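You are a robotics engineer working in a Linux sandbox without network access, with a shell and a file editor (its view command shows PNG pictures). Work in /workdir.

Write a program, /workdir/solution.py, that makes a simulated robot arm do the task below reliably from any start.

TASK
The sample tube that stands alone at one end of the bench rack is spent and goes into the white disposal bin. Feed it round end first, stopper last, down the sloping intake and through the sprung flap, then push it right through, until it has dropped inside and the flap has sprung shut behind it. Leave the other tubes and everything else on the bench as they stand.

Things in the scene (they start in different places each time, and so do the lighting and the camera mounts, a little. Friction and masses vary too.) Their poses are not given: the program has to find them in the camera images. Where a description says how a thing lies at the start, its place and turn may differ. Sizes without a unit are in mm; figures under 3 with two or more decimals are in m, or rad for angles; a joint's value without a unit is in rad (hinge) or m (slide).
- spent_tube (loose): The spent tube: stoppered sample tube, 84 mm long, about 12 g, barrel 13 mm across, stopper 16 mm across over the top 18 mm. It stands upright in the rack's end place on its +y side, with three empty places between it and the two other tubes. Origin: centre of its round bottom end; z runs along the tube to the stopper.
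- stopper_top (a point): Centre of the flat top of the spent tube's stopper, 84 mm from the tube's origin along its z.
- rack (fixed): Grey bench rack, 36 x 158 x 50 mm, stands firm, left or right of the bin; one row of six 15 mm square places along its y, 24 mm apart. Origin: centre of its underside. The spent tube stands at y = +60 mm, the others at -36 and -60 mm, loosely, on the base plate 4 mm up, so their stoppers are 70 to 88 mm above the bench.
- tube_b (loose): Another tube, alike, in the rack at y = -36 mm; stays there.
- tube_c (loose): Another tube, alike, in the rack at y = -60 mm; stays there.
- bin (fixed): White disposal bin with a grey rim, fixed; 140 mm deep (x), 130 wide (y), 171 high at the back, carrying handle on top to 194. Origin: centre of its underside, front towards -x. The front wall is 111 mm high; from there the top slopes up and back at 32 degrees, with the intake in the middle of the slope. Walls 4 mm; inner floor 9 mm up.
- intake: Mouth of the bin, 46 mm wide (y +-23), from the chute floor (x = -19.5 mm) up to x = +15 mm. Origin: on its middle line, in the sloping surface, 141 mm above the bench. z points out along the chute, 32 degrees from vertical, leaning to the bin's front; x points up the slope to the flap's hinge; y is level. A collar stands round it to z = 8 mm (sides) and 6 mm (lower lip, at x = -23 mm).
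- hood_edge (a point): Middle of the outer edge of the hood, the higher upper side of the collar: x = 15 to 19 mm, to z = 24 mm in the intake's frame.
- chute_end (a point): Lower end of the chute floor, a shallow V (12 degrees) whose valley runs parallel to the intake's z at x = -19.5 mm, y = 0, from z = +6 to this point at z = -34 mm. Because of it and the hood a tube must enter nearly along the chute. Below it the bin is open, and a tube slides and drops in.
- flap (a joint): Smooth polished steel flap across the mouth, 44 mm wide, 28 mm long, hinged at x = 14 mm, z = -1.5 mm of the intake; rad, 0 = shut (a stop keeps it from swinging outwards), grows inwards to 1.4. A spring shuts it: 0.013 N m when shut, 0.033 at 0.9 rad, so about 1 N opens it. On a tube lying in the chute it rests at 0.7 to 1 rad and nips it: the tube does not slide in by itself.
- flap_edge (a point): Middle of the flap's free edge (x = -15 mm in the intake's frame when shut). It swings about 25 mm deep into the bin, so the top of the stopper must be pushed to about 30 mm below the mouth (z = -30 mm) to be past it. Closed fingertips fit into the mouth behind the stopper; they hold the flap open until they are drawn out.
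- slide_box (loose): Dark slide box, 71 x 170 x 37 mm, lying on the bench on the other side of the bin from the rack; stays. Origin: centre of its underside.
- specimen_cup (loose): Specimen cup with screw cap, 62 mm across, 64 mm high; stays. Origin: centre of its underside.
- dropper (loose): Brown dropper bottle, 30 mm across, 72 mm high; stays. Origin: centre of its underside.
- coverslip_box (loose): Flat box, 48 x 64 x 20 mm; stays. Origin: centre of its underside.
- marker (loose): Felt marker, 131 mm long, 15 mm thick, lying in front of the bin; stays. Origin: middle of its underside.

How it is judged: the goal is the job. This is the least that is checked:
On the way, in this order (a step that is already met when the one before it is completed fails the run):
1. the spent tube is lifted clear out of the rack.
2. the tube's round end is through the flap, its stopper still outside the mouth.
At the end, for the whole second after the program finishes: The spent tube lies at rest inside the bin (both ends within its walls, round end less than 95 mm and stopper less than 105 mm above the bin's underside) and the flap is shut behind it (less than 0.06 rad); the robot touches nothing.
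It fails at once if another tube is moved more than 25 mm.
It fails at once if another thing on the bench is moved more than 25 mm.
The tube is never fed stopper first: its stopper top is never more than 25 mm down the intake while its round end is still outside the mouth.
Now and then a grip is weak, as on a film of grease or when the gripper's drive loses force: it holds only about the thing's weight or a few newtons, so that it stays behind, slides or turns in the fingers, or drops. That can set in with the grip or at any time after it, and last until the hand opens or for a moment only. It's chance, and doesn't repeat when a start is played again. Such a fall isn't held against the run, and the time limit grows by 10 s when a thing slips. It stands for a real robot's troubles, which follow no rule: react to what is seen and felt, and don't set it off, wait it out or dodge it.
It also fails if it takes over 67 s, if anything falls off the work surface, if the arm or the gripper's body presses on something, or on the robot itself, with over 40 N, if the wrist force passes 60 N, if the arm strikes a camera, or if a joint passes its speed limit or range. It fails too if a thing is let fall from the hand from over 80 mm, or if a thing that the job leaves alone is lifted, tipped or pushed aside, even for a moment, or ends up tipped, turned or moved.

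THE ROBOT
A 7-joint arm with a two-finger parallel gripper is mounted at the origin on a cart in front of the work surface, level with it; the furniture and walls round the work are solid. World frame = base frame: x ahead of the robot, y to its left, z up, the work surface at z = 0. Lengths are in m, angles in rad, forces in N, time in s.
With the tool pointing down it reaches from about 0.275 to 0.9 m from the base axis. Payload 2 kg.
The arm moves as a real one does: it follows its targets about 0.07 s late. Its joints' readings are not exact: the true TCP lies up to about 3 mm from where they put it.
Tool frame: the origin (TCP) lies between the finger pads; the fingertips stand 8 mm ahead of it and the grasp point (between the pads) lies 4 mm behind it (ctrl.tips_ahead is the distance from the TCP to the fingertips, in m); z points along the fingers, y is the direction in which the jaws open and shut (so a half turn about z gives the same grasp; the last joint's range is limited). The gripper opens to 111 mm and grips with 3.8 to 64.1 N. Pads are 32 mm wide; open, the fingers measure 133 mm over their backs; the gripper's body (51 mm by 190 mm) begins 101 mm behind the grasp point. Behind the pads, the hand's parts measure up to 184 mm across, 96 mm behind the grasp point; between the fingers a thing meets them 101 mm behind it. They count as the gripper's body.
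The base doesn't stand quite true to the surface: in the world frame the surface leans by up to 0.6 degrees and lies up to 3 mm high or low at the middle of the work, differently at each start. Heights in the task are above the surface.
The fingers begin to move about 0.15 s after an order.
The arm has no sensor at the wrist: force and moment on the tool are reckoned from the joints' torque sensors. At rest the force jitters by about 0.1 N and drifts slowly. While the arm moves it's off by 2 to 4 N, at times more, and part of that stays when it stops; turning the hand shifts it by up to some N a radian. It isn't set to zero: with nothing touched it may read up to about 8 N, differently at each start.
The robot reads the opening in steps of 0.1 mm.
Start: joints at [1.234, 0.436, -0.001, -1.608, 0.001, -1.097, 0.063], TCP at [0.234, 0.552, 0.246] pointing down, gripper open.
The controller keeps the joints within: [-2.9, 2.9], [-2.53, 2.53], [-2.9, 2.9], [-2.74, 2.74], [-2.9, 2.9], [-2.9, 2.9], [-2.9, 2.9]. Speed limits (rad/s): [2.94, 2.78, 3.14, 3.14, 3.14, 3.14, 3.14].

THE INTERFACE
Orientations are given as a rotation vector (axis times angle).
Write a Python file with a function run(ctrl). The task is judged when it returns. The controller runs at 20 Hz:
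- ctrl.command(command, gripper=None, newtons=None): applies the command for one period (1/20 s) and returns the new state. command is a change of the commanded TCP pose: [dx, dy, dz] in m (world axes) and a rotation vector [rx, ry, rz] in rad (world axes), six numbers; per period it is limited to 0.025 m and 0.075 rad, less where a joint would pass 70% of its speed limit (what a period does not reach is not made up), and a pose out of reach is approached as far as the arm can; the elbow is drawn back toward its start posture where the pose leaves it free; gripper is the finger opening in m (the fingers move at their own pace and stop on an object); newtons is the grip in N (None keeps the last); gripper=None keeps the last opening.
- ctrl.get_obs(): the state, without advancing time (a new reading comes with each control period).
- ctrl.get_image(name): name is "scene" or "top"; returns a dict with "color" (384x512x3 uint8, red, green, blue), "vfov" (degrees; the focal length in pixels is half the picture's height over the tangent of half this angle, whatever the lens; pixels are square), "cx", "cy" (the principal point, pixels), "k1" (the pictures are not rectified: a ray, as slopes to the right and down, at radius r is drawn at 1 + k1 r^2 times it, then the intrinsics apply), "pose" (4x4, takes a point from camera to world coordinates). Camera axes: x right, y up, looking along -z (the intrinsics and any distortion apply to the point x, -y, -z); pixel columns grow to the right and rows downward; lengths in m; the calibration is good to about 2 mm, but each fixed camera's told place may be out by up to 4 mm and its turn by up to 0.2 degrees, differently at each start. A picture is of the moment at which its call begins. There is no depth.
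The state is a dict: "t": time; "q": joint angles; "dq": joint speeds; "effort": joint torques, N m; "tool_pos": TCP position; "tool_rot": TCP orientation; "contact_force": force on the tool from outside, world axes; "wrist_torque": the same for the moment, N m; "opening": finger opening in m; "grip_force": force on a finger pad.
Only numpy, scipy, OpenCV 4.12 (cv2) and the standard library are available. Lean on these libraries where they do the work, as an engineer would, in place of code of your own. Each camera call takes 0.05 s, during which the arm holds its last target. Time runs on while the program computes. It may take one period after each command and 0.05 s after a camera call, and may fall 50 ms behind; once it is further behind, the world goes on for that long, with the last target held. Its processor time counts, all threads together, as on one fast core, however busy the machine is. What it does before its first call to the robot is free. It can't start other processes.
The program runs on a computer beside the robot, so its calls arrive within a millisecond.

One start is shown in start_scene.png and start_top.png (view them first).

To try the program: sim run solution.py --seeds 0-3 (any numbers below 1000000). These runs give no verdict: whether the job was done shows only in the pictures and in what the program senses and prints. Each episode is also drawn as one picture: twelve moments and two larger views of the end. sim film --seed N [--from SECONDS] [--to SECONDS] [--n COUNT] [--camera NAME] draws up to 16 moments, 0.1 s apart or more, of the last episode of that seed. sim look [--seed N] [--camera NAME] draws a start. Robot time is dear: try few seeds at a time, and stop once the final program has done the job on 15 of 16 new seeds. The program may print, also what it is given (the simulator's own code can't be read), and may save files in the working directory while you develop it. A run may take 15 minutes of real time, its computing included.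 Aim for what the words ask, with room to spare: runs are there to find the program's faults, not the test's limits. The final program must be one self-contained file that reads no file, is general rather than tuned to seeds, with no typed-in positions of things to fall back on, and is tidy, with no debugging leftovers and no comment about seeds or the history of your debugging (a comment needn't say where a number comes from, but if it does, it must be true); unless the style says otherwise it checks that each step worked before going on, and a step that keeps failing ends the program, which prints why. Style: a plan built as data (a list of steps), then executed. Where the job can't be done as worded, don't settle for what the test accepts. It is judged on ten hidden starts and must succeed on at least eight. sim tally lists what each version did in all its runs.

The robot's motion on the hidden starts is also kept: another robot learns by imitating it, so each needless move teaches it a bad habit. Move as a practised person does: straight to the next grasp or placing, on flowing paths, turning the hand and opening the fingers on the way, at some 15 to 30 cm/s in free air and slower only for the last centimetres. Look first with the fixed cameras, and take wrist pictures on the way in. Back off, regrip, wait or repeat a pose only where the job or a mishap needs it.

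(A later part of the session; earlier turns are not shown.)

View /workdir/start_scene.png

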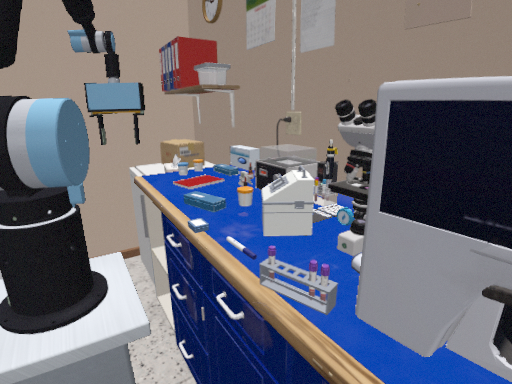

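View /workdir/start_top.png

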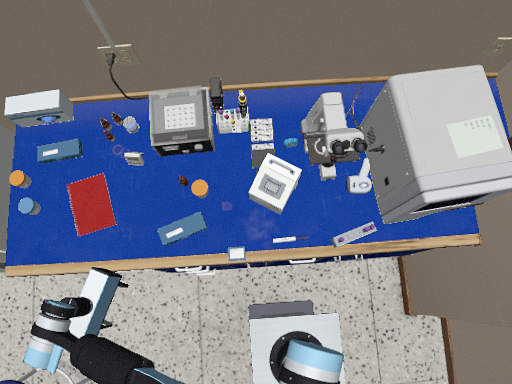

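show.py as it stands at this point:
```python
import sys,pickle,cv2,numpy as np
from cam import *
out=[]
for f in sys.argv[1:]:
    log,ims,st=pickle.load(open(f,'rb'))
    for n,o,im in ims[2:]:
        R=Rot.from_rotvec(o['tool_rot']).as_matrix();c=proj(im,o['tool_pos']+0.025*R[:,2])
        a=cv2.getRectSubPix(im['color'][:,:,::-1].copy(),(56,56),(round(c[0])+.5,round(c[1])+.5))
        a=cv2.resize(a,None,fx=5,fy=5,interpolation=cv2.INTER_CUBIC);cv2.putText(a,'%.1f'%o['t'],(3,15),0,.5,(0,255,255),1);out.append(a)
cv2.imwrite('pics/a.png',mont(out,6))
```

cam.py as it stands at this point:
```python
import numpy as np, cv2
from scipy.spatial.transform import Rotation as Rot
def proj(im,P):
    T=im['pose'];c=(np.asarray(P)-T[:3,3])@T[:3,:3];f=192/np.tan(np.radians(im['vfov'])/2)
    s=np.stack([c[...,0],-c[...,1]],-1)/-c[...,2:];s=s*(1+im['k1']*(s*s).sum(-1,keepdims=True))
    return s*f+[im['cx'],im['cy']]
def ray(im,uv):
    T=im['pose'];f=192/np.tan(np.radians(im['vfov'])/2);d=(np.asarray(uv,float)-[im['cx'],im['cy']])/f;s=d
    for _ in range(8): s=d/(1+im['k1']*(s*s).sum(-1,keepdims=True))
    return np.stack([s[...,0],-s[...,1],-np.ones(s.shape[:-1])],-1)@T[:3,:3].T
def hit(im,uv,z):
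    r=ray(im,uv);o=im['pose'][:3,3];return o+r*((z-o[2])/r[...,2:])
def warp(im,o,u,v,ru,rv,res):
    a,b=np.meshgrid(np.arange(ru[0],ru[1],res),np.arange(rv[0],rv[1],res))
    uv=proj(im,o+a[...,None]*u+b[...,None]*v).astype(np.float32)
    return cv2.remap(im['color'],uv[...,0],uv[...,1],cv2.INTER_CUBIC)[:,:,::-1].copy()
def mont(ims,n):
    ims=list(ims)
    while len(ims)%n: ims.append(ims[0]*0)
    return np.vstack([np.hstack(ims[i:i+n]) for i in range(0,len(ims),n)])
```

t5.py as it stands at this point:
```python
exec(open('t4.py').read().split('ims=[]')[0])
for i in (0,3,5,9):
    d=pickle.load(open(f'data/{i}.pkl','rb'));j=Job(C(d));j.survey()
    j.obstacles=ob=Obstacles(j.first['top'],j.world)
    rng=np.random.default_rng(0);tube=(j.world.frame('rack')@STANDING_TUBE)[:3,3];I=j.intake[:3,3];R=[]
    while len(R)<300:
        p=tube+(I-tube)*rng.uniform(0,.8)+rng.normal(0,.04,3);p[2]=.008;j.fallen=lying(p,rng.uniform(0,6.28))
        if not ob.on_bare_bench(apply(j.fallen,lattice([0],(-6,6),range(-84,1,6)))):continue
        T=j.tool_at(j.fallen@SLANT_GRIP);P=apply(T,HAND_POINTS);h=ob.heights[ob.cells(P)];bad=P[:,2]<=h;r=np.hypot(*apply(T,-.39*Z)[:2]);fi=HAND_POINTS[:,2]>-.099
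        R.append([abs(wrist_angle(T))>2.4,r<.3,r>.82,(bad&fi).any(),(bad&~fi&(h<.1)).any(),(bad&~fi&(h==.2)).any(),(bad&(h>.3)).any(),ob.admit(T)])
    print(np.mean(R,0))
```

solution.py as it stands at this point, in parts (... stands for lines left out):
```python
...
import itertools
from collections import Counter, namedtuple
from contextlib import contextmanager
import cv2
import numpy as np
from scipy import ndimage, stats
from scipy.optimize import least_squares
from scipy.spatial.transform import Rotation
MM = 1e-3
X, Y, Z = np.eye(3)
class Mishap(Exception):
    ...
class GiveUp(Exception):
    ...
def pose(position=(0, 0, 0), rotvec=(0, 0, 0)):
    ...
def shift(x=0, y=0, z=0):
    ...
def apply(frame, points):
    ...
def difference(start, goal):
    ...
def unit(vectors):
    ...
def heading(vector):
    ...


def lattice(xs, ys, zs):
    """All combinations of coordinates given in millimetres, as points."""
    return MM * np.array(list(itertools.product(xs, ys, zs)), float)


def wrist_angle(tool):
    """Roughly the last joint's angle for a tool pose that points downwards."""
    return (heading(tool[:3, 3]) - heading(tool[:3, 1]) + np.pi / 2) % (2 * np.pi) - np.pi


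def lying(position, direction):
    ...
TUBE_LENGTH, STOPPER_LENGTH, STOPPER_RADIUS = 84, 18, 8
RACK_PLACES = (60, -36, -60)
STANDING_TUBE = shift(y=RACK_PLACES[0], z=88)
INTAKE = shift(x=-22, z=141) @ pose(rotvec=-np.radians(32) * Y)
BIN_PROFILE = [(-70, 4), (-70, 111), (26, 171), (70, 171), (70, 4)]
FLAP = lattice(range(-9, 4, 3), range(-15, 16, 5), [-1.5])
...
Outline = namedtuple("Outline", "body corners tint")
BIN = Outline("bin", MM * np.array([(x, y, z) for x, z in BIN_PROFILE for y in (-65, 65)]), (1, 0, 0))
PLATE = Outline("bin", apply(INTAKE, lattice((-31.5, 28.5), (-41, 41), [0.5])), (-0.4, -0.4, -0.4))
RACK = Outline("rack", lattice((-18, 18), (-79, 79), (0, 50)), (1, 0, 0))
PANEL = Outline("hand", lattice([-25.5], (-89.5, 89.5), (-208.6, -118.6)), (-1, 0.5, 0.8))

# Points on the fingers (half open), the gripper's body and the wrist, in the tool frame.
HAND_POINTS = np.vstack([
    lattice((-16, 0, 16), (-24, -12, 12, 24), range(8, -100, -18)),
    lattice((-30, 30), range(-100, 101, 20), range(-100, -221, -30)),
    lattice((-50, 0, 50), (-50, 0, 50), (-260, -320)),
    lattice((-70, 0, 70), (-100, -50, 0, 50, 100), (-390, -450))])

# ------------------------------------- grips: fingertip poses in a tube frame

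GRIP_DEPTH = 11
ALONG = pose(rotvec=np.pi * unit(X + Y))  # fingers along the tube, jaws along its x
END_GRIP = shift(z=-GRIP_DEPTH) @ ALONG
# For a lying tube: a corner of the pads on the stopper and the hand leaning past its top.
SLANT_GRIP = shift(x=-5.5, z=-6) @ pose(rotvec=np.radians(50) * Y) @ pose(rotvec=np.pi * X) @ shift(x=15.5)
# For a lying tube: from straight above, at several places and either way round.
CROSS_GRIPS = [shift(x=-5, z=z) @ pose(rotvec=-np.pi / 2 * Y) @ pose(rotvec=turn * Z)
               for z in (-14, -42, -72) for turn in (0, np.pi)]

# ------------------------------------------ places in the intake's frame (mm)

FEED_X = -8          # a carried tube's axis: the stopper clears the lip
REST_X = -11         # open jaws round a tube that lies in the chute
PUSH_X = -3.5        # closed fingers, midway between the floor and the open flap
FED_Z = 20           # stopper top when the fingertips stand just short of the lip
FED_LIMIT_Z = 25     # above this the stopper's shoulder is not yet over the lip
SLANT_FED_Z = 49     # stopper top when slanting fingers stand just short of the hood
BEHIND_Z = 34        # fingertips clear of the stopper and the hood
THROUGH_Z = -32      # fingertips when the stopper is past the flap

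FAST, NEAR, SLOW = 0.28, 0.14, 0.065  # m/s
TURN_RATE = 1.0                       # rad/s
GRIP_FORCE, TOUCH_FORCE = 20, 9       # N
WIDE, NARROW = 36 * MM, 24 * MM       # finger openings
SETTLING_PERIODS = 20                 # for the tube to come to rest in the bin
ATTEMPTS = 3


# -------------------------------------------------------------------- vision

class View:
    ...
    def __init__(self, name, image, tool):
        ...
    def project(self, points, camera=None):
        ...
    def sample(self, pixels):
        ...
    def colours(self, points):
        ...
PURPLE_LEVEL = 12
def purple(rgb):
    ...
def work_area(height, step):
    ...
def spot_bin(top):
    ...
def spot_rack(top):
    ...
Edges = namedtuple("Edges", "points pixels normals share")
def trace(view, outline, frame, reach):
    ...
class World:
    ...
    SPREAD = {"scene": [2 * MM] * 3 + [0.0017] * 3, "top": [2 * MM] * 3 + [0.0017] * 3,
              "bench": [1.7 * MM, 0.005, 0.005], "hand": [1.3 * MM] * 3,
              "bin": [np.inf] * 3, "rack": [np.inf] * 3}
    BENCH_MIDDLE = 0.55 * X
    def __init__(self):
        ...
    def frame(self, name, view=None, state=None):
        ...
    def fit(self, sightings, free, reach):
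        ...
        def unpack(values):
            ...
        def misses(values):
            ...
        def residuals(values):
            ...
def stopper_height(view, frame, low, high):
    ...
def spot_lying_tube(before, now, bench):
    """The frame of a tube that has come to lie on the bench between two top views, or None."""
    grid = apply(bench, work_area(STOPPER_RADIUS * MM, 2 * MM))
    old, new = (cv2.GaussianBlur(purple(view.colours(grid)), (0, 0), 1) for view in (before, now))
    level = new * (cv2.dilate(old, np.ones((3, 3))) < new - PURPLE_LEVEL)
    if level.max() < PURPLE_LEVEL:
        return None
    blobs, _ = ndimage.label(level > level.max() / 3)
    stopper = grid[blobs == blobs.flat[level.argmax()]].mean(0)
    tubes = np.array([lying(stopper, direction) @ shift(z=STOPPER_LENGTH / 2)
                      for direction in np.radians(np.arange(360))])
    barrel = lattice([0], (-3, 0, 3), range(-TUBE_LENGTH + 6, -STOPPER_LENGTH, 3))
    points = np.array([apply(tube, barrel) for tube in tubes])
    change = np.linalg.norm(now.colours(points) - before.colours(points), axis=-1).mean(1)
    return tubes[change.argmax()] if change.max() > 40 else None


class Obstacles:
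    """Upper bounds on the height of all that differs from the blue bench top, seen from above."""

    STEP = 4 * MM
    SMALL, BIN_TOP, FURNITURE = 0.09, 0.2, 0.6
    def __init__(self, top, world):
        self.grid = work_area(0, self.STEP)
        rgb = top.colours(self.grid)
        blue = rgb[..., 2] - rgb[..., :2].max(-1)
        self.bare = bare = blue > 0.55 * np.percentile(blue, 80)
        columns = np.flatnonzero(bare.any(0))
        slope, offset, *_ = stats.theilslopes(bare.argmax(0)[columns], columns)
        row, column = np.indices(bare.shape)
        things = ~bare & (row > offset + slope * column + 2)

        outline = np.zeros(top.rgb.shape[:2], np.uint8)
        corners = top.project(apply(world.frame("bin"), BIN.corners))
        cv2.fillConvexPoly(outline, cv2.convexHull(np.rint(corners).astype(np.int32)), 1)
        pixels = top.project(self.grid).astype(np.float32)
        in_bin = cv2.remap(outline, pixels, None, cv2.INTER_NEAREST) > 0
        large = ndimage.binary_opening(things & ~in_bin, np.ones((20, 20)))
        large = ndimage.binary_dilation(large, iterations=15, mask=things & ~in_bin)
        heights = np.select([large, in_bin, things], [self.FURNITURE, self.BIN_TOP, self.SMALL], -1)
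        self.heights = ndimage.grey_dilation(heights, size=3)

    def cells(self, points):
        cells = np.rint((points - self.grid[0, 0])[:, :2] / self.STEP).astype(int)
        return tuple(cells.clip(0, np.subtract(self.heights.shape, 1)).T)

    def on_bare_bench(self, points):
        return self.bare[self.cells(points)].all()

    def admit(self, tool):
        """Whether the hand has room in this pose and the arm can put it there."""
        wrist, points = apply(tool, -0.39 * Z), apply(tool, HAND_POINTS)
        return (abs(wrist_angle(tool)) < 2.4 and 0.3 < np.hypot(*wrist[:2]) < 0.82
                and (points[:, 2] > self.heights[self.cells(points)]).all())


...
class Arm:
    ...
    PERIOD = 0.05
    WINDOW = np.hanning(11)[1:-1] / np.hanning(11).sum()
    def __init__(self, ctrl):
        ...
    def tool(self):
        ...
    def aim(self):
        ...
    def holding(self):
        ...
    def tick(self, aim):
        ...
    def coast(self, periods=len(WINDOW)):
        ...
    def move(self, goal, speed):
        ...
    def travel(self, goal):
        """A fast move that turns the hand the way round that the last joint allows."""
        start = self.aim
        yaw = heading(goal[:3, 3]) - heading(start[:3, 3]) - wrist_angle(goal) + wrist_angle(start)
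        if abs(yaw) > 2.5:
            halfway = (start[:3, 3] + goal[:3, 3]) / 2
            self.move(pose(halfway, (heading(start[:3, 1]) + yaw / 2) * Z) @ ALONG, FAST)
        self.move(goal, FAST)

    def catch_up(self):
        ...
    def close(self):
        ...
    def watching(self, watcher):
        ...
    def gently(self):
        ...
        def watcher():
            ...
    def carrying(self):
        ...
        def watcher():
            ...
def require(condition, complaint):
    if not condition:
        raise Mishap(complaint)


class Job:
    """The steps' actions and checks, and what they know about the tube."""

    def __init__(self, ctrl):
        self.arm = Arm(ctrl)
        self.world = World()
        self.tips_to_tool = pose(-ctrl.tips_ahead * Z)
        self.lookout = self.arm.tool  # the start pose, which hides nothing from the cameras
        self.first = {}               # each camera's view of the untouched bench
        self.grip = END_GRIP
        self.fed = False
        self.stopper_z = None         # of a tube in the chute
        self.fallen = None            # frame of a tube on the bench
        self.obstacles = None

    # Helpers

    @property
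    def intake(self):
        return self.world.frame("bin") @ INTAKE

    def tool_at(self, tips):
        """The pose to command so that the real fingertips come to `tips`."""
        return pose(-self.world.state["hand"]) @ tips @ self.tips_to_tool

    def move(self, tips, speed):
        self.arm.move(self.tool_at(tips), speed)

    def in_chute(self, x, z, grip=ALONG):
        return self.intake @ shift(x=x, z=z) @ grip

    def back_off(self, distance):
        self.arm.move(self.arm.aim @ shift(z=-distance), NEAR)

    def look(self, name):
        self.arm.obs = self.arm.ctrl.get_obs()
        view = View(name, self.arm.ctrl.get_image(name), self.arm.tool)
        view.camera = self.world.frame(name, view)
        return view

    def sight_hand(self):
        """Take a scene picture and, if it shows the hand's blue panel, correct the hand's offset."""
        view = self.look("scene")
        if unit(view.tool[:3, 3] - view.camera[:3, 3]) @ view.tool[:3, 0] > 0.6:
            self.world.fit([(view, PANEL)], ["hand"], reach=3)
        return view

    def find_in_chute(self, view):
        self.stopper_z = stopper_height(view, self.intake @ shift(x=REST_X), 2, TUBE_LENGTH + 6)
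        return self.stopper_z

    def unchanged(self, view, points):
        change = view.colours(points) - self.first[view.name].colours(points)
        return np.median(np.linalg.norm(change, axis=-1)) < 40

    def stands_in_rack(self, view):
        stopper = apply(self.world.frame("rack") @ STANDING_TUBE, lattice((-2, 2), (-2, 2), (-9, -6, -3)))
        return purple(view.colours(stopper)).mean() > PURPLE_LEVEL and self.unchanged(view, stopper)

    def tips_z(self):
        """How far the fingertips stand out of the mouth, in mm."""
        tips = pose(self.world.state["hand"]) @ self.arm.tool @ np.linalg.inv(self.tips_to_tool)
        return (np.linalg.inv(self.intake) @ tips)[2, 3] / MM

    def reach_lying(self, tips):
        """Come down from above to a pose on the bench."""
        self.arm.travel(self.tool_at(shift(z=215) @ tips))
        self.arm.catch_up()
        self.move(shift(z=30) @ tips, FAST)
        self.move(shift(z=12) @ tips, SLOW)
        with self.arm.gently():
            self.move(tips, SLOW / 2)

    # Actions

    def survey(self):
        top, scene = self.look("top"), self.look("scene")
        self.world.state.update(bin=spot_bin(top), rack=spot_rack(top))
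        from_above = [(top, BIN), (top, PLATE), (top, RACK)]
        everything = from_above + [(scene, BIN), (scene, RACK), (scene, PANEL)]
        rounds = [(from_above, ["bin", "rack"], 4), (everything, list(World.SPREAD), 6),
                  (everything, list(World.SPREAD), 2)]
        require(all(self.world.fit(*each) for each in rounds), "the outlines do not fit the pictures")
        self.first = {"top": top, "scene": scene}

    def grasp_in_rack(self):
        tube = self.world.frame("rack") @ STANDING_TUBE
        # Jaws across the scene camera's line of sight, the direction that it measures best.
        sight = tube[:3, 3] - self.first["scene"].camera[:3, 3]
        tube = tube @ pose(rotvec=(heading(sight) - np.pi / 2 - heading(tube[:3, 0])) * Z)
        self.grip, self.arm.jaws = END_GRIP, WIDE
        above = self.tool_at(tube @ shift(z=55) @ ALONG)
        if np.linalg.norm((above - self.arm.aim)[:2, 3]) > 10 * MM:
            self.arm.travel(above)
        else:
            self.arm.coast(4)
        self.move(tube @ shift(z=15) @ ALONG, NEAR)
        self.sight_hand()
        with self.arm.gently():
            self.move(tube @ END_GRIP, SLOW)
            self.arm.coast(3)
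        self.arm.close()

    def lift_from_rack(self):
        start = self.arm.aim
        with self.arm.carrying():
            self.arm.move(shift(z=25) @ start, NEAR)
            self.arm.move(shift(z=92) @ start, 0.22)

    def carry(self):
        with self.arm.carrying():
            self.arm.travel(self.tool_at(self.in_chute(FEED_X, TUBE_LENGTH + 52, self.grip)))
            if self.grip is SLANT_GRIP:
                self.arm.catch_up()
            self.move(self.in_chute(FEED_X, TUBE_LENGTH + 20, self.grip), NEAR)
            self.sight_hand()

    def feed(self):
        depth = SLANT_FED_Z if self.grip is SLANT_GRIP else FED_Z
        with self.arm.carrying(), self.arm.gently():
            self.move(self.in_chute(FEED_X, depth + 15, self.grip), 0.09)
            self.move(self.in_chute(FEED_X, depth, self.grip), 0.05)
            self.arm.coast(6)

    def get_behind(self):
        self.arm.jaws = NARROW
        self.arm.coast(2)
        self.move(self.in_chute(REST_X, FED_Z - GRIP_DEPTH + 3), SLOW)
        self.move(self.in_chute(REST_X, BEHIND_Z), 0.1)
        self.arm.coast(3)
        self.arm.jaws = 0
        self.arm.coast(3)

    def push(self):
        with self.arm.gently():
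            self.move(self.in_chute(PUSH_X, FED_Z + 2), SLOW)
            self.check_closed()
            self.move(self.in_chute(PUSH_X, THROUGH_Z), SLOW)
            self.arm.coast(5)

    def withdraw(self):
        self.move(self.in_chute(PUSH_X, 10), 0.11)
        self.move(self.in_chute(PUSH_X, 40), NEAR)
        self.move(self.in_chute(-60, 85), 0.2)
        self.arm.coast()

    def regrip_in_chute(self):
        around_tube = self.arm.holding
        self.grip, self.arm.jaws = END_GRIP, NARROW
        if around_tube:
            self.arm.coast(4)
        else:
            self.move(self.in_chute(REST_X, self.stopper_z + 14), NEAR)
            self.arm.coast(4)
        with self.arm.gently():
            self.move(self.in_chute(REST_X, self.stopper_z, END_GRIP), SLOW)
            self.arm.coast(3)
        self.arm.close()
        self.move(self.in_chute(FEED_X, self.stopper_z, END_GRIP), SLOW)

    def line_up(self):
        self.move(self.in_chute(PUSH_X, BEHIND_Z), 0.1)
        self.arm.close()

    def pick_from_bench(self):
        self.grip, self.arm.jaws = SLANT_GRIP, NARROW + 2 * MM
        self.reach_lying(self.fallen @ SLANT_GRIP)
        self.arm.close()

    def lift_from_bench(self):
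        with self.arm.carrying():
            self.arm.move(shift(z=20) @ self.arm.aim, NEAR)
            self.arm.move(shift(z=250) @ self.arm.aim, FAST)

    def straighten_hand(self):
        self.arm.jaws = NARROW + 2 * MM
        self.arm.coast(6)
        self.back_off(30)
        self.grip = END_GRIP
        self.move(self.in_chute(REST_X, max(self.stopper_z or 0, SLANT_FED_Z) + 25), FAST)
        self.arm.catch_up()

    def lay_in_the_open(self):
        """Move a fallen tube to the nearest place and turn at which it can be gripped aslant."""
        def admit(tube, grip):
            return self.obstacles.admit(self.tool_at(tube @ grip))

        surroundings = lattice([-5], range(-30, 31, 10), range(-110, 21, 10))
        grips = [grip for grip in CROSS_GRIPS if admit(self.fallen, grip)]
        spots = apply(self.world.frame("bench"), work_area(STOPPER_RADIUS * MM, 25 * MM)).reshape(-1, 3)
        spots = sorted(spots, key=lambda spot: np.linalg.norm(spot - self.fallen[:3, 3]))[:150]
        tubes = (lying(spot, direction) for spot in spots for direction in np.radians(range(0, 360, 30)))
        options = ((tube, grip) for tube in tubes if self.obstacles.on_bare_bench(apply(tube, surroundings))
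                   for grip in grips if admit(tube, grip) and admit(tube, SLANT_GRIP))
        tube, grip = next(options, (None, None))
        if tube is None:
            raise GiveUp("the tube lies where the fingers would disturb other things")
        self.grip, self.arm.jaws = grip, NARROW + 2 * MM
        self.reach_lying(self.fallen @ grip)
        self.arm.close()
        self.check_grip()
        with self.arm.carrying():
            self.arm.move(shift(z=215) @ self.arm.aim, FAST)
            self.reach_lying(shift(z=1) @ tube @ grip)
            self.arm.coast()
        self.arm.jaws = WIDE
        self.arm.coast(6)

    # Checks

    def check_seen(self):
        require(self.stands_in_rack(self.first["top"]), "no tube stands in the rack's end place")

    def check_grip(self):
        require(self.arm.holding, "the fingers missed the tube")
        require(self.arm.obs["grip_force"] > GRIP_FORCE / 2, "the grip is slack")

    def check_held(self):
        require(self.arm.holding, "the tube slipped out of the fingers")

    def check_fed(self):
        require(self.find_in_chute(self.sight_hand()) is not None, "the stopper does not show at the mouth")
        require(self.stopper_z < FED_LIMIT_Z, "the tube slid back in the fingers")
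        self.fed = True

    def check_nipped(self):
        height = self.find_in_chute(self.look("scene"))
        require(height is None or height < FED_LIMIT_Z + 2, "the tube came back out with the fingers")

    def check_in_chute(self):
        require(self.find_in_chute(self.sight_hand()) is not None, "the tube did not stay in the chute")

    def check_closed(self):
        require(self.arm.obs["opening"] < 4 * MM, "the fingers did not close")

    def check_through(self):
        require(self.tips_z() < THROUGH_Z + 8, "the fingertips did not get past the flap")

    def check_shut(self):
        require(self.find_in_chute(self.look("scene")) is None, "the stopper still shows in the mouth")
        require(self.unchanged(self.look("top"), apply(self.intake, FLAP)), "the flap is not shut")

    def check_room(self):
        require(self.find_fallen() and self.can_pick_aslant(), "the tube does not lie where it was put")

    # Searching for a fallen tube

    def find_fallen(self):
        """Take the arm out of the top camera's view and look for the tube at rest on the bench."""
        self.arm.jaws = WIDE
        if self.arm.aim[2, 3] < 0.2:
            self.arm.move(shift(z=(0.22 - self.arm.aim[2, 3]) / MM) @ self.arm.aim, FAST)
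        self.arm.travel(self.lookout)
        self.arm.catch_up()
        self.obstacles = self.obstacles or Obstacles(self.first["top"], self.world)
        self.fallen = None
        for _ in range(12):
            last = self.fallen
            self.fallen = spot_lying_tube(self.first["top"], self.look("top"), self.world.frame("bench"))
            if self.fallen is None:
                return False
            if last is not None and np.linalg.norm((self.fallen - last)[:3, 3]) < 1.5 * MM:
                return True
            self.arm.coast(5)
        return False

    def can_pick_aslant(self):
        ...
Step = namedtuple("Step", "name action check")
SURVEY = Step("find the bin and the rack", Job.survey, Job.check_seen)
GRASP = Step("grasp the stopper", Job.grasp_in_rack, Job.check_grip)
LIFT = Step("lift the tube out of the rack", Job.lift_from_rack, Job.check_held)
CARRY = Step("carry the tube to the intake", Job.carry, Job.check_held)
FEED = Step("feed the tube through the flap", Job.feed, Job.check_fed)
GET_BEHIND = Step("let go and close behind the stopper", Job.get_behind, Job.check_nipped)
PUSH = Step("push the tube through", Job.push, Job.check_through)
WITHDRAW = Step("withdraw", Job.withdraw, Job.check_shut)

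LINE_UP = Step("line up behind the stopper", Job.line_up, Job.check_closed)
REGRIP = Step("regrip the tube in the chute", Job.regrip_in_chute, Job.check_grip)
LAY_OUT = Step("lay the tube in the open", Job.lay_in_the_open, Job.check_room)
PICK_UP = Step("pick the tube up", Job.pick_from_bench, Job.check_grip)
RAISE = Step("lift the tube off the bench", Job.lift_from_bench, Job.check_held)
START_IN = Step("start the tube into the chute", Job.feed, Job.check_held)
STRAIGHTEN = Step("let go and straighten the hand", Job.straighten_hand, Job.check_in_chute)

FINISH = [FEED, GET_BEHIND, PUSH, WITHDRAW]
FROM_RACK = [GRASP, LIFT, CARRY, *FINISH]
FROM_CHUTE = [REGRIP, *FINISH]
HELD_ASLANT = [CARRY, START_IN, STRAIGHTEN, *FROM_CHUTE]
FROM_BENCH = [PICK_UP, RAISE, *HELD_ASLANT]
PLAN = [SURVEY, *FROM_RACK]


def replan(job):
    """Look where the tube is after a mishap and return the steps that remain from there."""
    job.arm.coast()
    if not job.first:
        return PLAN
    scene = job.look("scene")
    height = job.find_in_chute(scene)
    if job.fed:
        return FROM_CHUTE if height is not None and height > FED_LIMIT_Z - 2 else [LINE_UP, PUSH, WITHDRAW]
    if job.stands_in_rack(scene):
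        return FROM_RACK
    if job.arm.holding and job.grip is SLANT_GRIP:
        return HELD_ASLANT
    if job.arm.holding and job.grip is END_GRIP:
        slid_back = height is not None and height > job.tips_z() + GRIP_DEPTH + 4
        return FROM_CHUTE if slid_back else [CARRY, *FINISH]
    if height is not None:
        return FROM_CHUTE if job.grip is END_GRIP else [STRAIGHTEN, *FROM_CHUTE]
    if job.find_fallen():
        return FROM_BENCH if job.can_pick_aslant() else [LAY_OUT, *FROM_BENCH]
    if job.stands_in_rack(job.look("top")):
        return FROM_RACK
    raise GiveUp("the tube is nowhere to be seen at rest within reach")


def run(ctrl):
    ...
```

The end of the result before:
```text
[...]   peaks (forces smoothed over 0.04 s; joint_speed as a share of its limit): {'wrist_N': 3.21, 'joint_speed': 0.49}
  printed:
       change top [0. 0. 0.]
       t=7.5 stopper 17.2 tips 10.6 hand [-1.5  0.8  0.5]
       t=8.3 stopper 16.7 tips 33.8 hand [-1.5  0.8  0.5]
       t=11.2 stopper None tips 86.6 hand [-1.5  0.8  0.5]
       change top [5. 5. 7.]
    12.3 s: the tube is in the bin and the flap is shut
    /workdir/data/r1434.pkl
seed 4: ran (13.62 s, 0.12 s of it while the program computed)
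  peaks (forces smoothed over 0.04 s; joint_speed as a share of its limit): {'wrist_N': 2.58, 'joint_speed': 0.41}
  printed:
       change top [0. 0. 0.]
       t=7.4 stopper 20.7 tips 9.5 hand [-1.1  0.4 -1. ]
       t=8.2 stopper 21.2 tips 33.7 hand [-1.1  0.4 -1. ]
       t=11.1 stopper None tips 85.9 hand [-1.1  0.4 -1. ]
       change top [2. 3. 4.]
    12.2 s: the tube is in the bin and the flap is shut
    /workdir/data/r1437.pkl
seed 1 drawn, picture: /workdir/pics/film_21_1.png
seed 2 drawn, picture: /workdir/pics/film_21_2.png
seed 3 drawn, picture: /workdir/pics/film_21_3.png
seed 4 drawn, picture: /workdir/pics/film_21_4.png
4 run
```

```bash
cd /workdir; cat > ed.py <<'E'
s=open('solution.py').read()
def rep(a,b):
    global s
    assert s.count(a)==1,(a,s.count(a))
    s=s.replace(a,b)
def between(a,b,new):
    global s
    i=s.index(a);j=s.index(b,i);s=s[:i]+new+s[j:]
def save(): open('solution.py','w').write(s)
E
python3 - <<'E'
exec(open('ed.py').read())
between("def wrist_angle","def lying",'''def wrist(tool):
    return apply(tool, -0.39 * Z)


def wrist_angle(tool):
    """Roughly the last joint's angle for a tool pose that points downwards."""
    return (heading(wrist(tool)) - heading(tool[:3, 1]) + np.pi / 2) % (2 * np.pi) - np.pi


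''')
between("HAND_POINTS =","# ------------------------------------- grips",'''HAND_POINTS = np.vstack([
    lattice((-16, 0, 16), (-23, -12, 12, 23), range(8, -100, -18)),
    lattice((-26, 0, 26), range(-96, 97, 16), range(-100, -221, -30)),
    lattice((-30, 30), (-30, 30), (-260, -320)),
    lattice((-70, 0, 70), (-70, 0, 70), (-360, -420))])

''')
rep("SMALL, BIN_TOP, FURNITURE = 0.09, 0.2, 0.6","SMALL, TUBE_TOP, BIN_TOP, FURNITURE = 0.075, 0.095, 0.2, 0.6")
rep('''        heights = np.select([large, in_bin, things], [self.FURNITURE, self.BIN_TOP, self.SMALL], -1)
''','''        places = apply(world.frame("rack"), lattice([0], RACK_PLACES[1:], [0]))
        tubes = np.linalg.norm(self.grid[:, :, None] - places, axis=-1).min(-1) < 20 * MM
        heights = np.select([large, in_bin, tubes, things],
                            [self.FURNITURE, self.BIN_TOP, self.TUBE_TOP, self.SMALL], -1)
''')
between("        wrist, points = apply","                and (points",'''        points = apply(tool, HAND_POINTS)
        return (abs(wrist_angle(tool)) < 2.7 and 0.3 < np.hypot(*wrist(tool)[:2]) < 0.82
''')
rep("yaw = heading(goal[:3, 3]) - heading(start[:3, 3]) -","yaw = heading(wrist(goal)) - heading(wrist(start)) -")
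rep('''CROSS_GRIPS = [shift(x=-5, z=z) @ pose(rotvec=-np.pi / 2 * Y) @ pose(rotvec=turn * Z)
               for z in (-14, -42, -72) for turn in (0, np.pi)]''','''CROSS_GRIPS = [shift(x=-5, z=z) @ pose(rotvec=np.pi / 2 * Y) @ pose(rotvec=np.pi * X) @ pose(rotvec=turn * Z)
               for turn in (0, np.pi) for z in (-14, -42, 4, -72)]''')
rep("WIDE, NARROW = 36 * MM, 24 * MM ","WIDE, NARROW = 36 * MM, 25 * MM ")
s=s.replace("NARROW + 2 * MM","NARROW")
between("    def reach_lying","    # Actions",'''    def rise(self):
        """Go straight up until the fingertips are above everything that stands near."""
        self.arm.move(pose(max(TRAVEL_HEIGHT - self.arm.aim[2, 3], 0) * Z) @ self.arm.aim, FAST)

    def reach_lying(self, tips):
        """Come down from above to a pose on the bench."""
        self.rise()
        self.arm.travel(self.tool_at(pose(TRAVEL_HEIGHT * Z) @ tips))
        self.arm.catch_up()
        self.move(shift(z=40) @ tips, FAST)
        self.move(shift(z=15) @ tips, SLOW)
        with self.arm.gently():
            self.move(tips, SLOW / 2)
            self.arm.coast(4)

''')
between("    def pick_from_bench","    def lift_from_bench",'''    def pick_from_bench(self):
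        tips = self.fallen @ SLANT_GRIP
        astride = self.arm.aim[2, 3] < 30 * MM and self.arm.aim[:3, 1] @ tips[:3, 1] > 0
        self.grip, self.arm.jaws = SLANT_GRIP, NARROW
        if astride:
            self.move(shift(z=4) @ tips, NEAR)
            self.move(tips, SLOW / 2)
        else:
            self.reach_lying(tips)
        self.arm.close()

''')
between("    def lay_in_the_open","    # Checks",'''    def pick_from_above(self):
        """Grip a fallen tube so that it can be laid where there is room to take it aslant."""
        def admit(tube, grip):
            return self.obstacles.admit(self.tool_at(tube @ grip))

        grips = [grip for grip in CROSS_GRIPS if admit(self.fallen, grip)]
        options = ((tube, grip) for tube in self.obstacles.clearings(self.fallen[:3, 3])
                   if admit(tube, SLANT_GRIP) for grip in grips if admit(tube, grip))
        self.clearing, grip = next(options, (None, None)) if grips else (None, None)
        if grip is None:
            raise GiveUp("the tube lies where the hand would disturb other things")
        self.grip, self.arm.jaws = grip, NARROW
        self.reach_lying(self.fallen @ grip)
        self.arm.close()

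    def lay_in_clearing(self):
        with self.arm.carrying():
            self.reach_lying(shift(z=1) @ self.clearing @ self.grip)
        self.fallen = self.clearing
        self.arm.coast(2)
        self.arm.jaws = NARROW
        self.arm.coast(6)

''')
rep('''    def on_bare_bench(self, points):
        return self.bare[self.cells(points)].all()
''','''    def clearings(self, near):
        """Frames of a lying tube with bare bench all round it, the nearest first."""
        margin = lattice([0], range(-24, 25, 8), range(-TUBE_LENGTH - 20, 21, 8))
        spots = apply(self.bench, work_area(STOPPER_RADIUS * MM, 20 * MM)).reshape(-1, 3)
        spots = spots[self.bare[self.cells(spots)]]
        for spot in spots[np.argsort(np.linalg.norm(spots - near, axis=1))]:
            for direction in np.radians(range(0, 360, 20)):
                tube = lying(spot, direction)
                if self.bare[self.cells(apply(tube, margin))].all():
                    yield tube
''')
rep("        self.grid = work_area(0, self.STEP)\n","        self.bench = world.frame(\"bench\")\n        self.grid = work_area(0, self.STEP)\n")
rep("        self.obstacles = None\n","        self.clearing = None          # frame in which to lay it down\n        self.obstacles = None\n")
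between("    def check_room","    # Searching",'''    def check_released(self):
        require(self.arm.obs["opening"] > NARROW - 3 * MM, "the fingers did not open")

''')
rep('''        if self.arm.aim[2, 3] < 0.2:
            self.arm.move(shift(z=(0.22 - self.arm.aim[2, 3]) / MM) @ self.arm.aim, FAST)
        self.arm.travel(self.lookout)''','''        self.rise()
        self.arm.travel(self.lookout)''')
rep('''        self.arm.jaws = WIDE
        self.rise()''','''        self.arm.jaws = NARROW
        self.arm.coast(4)
        self.rise()''')
rep('''LAY_OUT = Step("lay the tube in the open", Job.lay_in_the_open, Job.check_room)
PICK_UP = Step("pick the tube up", Job.pick_from_bench, Job.check_grip)''','''PICK_FLAT = Step("grip the fallen tube from above", Job.pick_from_above, Job.check_grip)
LAY_OUT = Step("lay the tube in a clearing", Job.lay_in_clearing, Job.check_released)
PICK_ASLANT = Step("grip the lying tube aslant", Job.pick_aslant, Job.check_grip)''')
rep("def pick_from_bench","def pick_aslant")
rep("[PICK_UP, RAISE","[PICK_ASLANT, RAISE")
rep("[LAY_OUT, *FROM_BENCH]","[PICK_FLAT, LAY_OUT, *FROM_BENCH]")
rep("SETTLING_PERIODS = 20 ","TRAVEL_HEIGHT = 0.22                  # m, above the bin's handle\nSETTLING_PERIODS = 20 ")
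save()
E
cat > t5.py <<'E'
exec(open('t4.py').read().split('ims=[]')[0])
for i in range(14):
    d=pickle.load(open(f'data/{i}.pkl','rb'));j=Job(C(d));j.survey()
    j.obstacles=ob=Obstacles(j.first['top'],j.world)
    rng=np.random.default_rng(0);tube=(j.world.frame('rack')@STANDING_TUBE)[:3,3];I=j.intake[:3,3];R=[]
    while len(R)<100:
        p=tube+(I-tube)*rng.uniform(0,.8)+rng.normal(0,.04,3);p[2]=.008;j.fallen=lying(p,rng.uniform(0,6.28))
        if not ob.bare[ob.cells(apply(j.fallen,lattice([0],(-6,6),range(-84,1,6))))].all():continue
        R.append([j.can_pick_aslant(),any(ob.admit(j.tool_at(j.fallen@g)) for g in CROSS_GRIPS)])
    t=time.time();c=next((c for c in ob.clearings(p) if ob.admit(j.tool_at(c@SLANT_GRIP)) and ob.admit(j.tool_at(c@CROSS_GRIPS[0]))),None)
    print(np.mean(R,0),p,c[:3,3],c[:3,2],'%.2f'%(time.time()-t))
E
OMP_NUM_THREADS=1 python3 t5.py; python3 show.py data/r1434.pkl data/r1436.pkl
```

View /workdir/pics/a.png

```text
[0.1  0.73] [ 0.48 -0.12  0.01] [ 0.51 -0.1   0.01] [-0.5   0.87  0.  ] 0.02
[0.19 0.86] [ 0.52 -0.08  0.01] [ 0.53 -0.08  0.01] [-0.5   0.87  0.  ] 0.00
[0.05 0.62] [0.5  0.05 0.01] [ 0.51 -0.08  0.01] [-0.77  0.64  0.  ] 0.25
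[0.04 0.68] [0.51 0.08 0.01] [ 0.53 -0.02  0.01] [-0.94  0.34  0.  ] 0.13
[0.13 0.81] [0.47 0.06 0.01] [0.47 0.06 0.01] [-0.77  0.64  0.  ] 0.00
[0.03 0.69] [0.56 0.26 0.01] [0.55 0.28 0.01] [0.17 0.98 0.  ] 0.01
[0.1  0.74] [0.49 0.17 0.01] [0.49 0.22 0.01] [-0.94  0.34  0.  ] 0.04
[0.18 0.9 ] [0.57 0.05 0.01] [0.55 0.04 0.01] [-0.5  -0.87  0.  ] 0.01
[0.03 0.46] [0.64 0.21 0.01] [0.63 0.32 0.01] [-1.  0.  0.] 0.14
[0.15 0.79] [0.66 0.22 0.01] [0.57 0.24 0.01] [-0.17  0.98  0.  ] 0.13
[0.13 0.8 ] [ 0.58 -0.09  0.01] [ 0.57 -0.1   0.01] [-0.94 -0.34  0.  ] 0.00
[0.02 0.64] [0.64 0.18 0.01] [0.53 0.2  0.01] [-1.  0.  0.] 0.16
[0.12 0.78] [0.46 0.05 0.01] [0.47 0.04 0.01] [-0.77 -0.64  0.  ] 0.00
[0.16 0.82] [0.54 0.12 0.01] [0.53 0.12 0.01] [-0.94 -0.34  0.  ] 0.00
```

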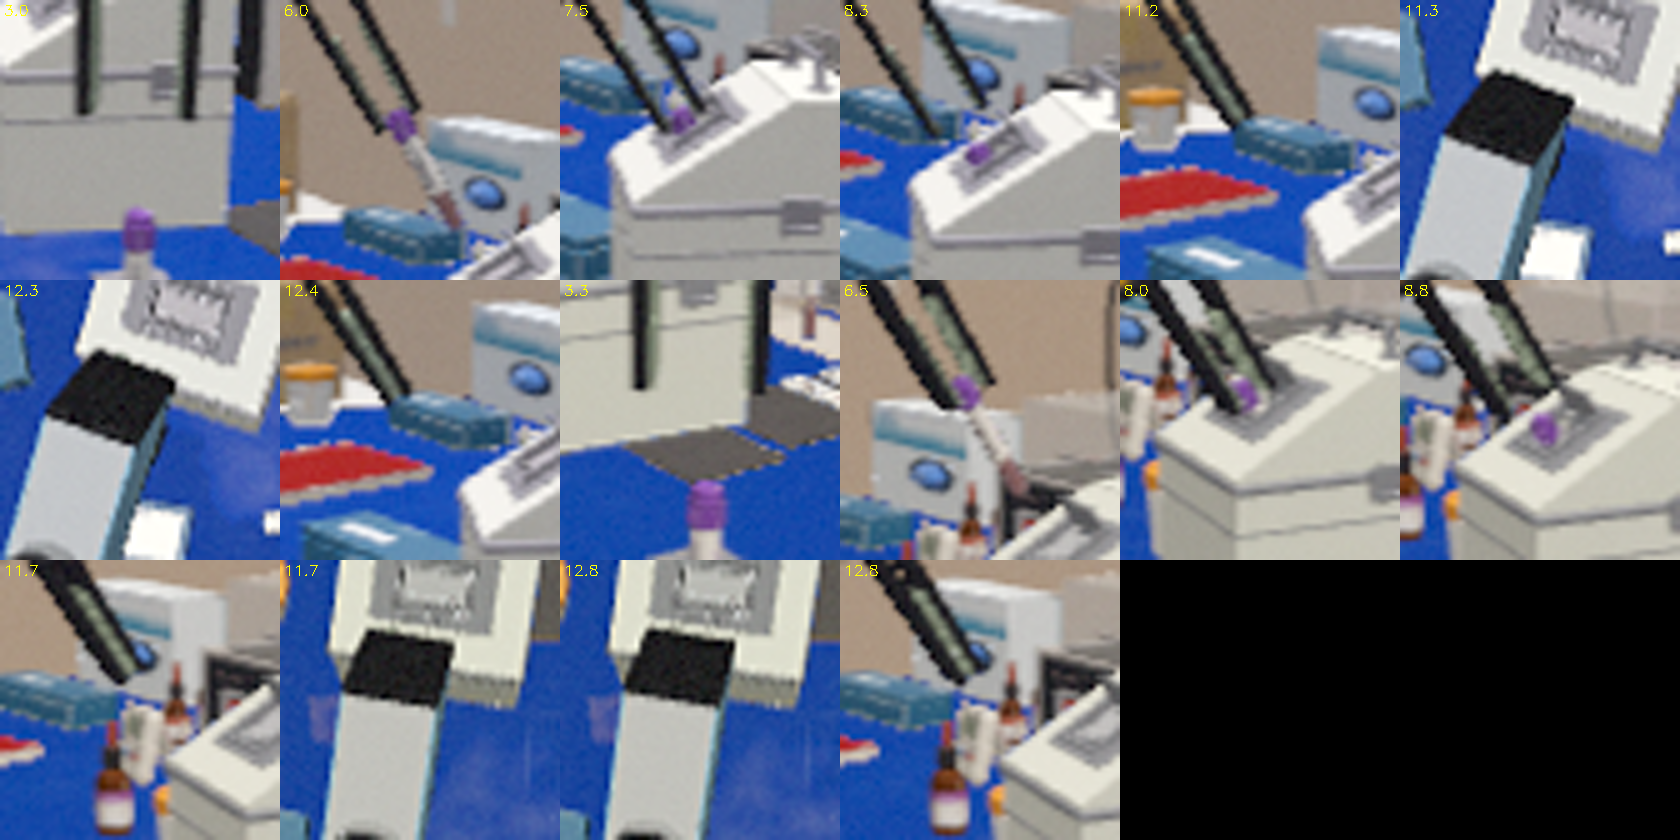

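```bash
cd /workdir; cat > f_drop.py <<'E'

_S={'n':0}
def fault(j,g,n):
    if j.first and (j.arm.holding or _S['n']) and _S['n']<6:
        p=(j.world.frame('rack')@STANDING_TUBE)[:3,3]
        if _S['n'] or COND(j,j.arm.obs['tool_pos']-p):
            _S['n']+=1; return 0.022,n
    return g,n
E
cat > f_slide.py <<'E'

_S={'on':0}
def fault(j,g,n):
    if j.first and _S['on']==0 and j.arm.holding and j.tips_z()<86 and np.linalg.norm(j.arm.obs['tool_pos']-j.intake[:3,3])<.1: _S['on']=1
    if _S['on']==1:
        if g>0: _S['on']=2
        else: return 0.0175,n
    return g,n
E
(cat solution.py rec.py f_drop.py; echo 'COND=lambda j,d: d[2]>0.0') > tA.py
(cat solution.py rec.py f_drop.py; echo 'COND=lambda j,d: np.hypot(d[0],d[1])>0.03') > tB.py
cat solution.py rec.py f_slide.py > tC.py
sim run tA.py --seeds 6; sim run tC.py --seeds 7;  sim run tB.py --seeds 8,10,12
```

```text
seed 6: ran (15.27 s, 0.17 s of it while the program computed)
  peaks (forces smoothed over 0.04 s; joint_speed as a share of its limit): {'wrist_N': 2.74, 'joint_speed': 0.24}
  printed:
       change top [0. 0. 0.]
    3.4 s: 'lift the tube out of the rack' failed: the tube slipped out of the fingers
       t=3.9 stopper None tips 126.7 hand [-0.1  0.   0. ]
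       change scene [ 7. 13. 24.]
       t=9.1 stopper 21.1 tips 11.7 hand [-1.3  1.   1.2]
       t=9.9 stopper 20.3 tips 34.1 hand [-1.3  1.   1.2]
       t=12.8 stopper None tips 86.7 hand [-1.3  1.   1.2]
       change top [1. 2. 4.]
    13.9 s: the tube is in the bin and the flap is shut
    /workdir/data/r1557.pkl
seed 6 drawn, picture: /workdir/pics/film_22_6.png
1 run
seed 7: ran (17.66 s, 0.11 s of it while the program computed)
  peaks (forces smoothed over 0.04 s; joint_speed as a share of its limit): {'wrist_N': 2.7, 'joint_speed': 0.36}
  printed:
       change top [0. 0. 0.]
       t=7.8 stopper 83.4 tips 10.5 hand [-0.8  0.3 -0.4]
    7.8 s: 'feed the tube through the flap' failed: the tube slid back in the fingers
       t=8.3 stopper 83.2 tips 9.9 hand [-0.8  0.3 -0.4]
       t=11.5 stopper 21.4 tips 10.2 hand [-0.7  0.3 -0.4]
       t=12.3 stopper 21.5 tips 34.3 hand [-0.7  0.3 -0.4]
       t=15.2 stopper None tips 86.5 hand [-0.7  0.3 -0.4]
       change top [3. 4. 5.]
    16.3 s: the tube is in the bin and the flap is shut
    /workdir/data/r1576.pkl
seed 7 drawn, picture: /workdir/pics/film_23_7.png
1 run
seed 8: ran (9.27 s, 0.12 s of it while the program computed)
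  peaks (forces smoothed over 0.04 s; joint_speed as a share of its limit): {'wrist_N': 1.83, 'joint_speed': 0.21}
  printed:
       change top [0. 0. 0.]
    4.3 s: 'carry the tube to the intake' failed: the tube slipped out of the fingers
       t=4.7 stopper None tips 116.8 hand [ 0.7 -0.3  0.1]
    Stopped: the tube lies where the hand would disturb other things
    /workdir/data/r1600.pkl
seed 10: ran (32.29 s, 0.14 s of it while the program computed)
  peaks (forces smoothed over 0.04 s; joint_speed as a share of its limit): {'wrist_N': 20.56, 'joint_speed': 0.62}
  printed:
       change top [0. 0. 0.]
    5.6 s: 'carry the tube to the intake' failed: the tube slipped out of the fingers
       t=6.0 stopper None tips 98.4 hand [-2.3  1.6  0.3]
    24.6 s: 'start the tube into the chute' failed: the hand met 21 N of resistance
       t=25.1 stopper 93.9 tips 71.5 hand [-2.3  1.6  0.3]
    27.5 s: 'start the tube into the chute' failed: the hand met 25 N of resistance
       t=28.0 stopper 92.6 tips 70.8 hand [-2.3  1.6  0.3]
    30.4 s: 'start the tube into the chute' failed: the hand met 25 N of resistance
    Stopped: 'start the tube into the chute' keeps failing
    /workdir/data/r1603.pkl
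seed 12: ran (10.61 s, 0.11 s of it while the program computed)
  peaks (forces smoothed over 0.04 s; joint_speed as a share of its limit): {'wrist_N': 1.76, 'joint_speed': 0.39}
  printed:
       change top [0. 0. 0.]
    5.3 s: 'carry the tube to the intake' failed: the tube slipped out of the fingers
       t=5.8 stopper None tips 59.9 hand [-2.   0.9 -0.5]
    Stopped: the tube lies where the hand would disturb other things
    /workdir/data/r1599.pkl
seed 8 drawn, picture: /workdir/pics/film_26_8.png
seed 10 drawn, picture: /workdir/pics/film_26_10.png
seed 12 drawn, picture: /workdir/pics/film_26_12.png
3 run
```

```bash
cd /workdir; cat > show2.py <<'E'
import sys,pickle
from solution import *
import cam
out=[]
for f in sys.argv[1:]:
    log,ims,st=pickle.load(open(f,'rb'));W=World();W.state=st
    V=[View(n,im,pose(o['tool_pos'],o['tool_rot'])) for n,o,im in ims]
    for v in V: v.camera=W.frame(v.name,v)
    tops=[v for v in V if v.name=='top'];now=tops[min(2,len(tops)-1)]
    T=spot_lying_tube(tops[0],now,W.frame('bench'));ob=Obstacles(tops[0],W)
    c=T[:3,3] if T is not None else W.frame('rack')[:3,3]
    print(f,None if T is None else (T[:3,3].round(3),T[:3,2].round(2)))
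    a,b=np.meshgrid(np.arange(-.15,.15,.0006),np.arange(-.15,.15,.0006),indexing='ij');G=c+np.dstack([-a,-b,0*a])
    im=now.colours(G)[...,::-1].astype(np.uint8).copy();h=ob.heights[ob.cells(G.reshape(-1,3))].reshape(a.shape)
    im[cv2.morphologyEx((h*200).clip(0).astype(np.uint8),cv2.MORPH_GRADIENT,np.ones((2,2)))>0]=(0,255,255)
    if T is not None:
        for z in (0,-.084):
            p=apply(T,z*Z)-c;cv2.circle(im,(int(250-p[1]/.0006),int(250-p[0]/.0006)),3,(0,0,255),-1)
    out.append(im[:500,:500]);out.append(cv2.resize(V[-1].rgb[110:320,170:380,::-1].astype(np.uint8),(500,500),interpolation=cv2.INTER_CUBIC))
cv2.imwrite('pics/a.png',cam.mont(out[::2]+out[1::2],len(out)//2))
E
python3 show2.py data/r1600.pkl data/r1603.pkl data/r1599.pkl
```

View /workdir/pics/a.png

View /workdir/pics/film_26_10.png

```text
data/r1600.pkl (array([0.557, 0.133, 0.008]), array([ 0.12, -0.99,  0.  ]))
data/r1603.pkl (array([0.563, 0.023, 0.009]), array([0.6, 0.8, 0. ]))
data/r1599.pkl (array([0.469, 0.158, 0.008]), array([-0.33,  0.95,  0.  ]))
```

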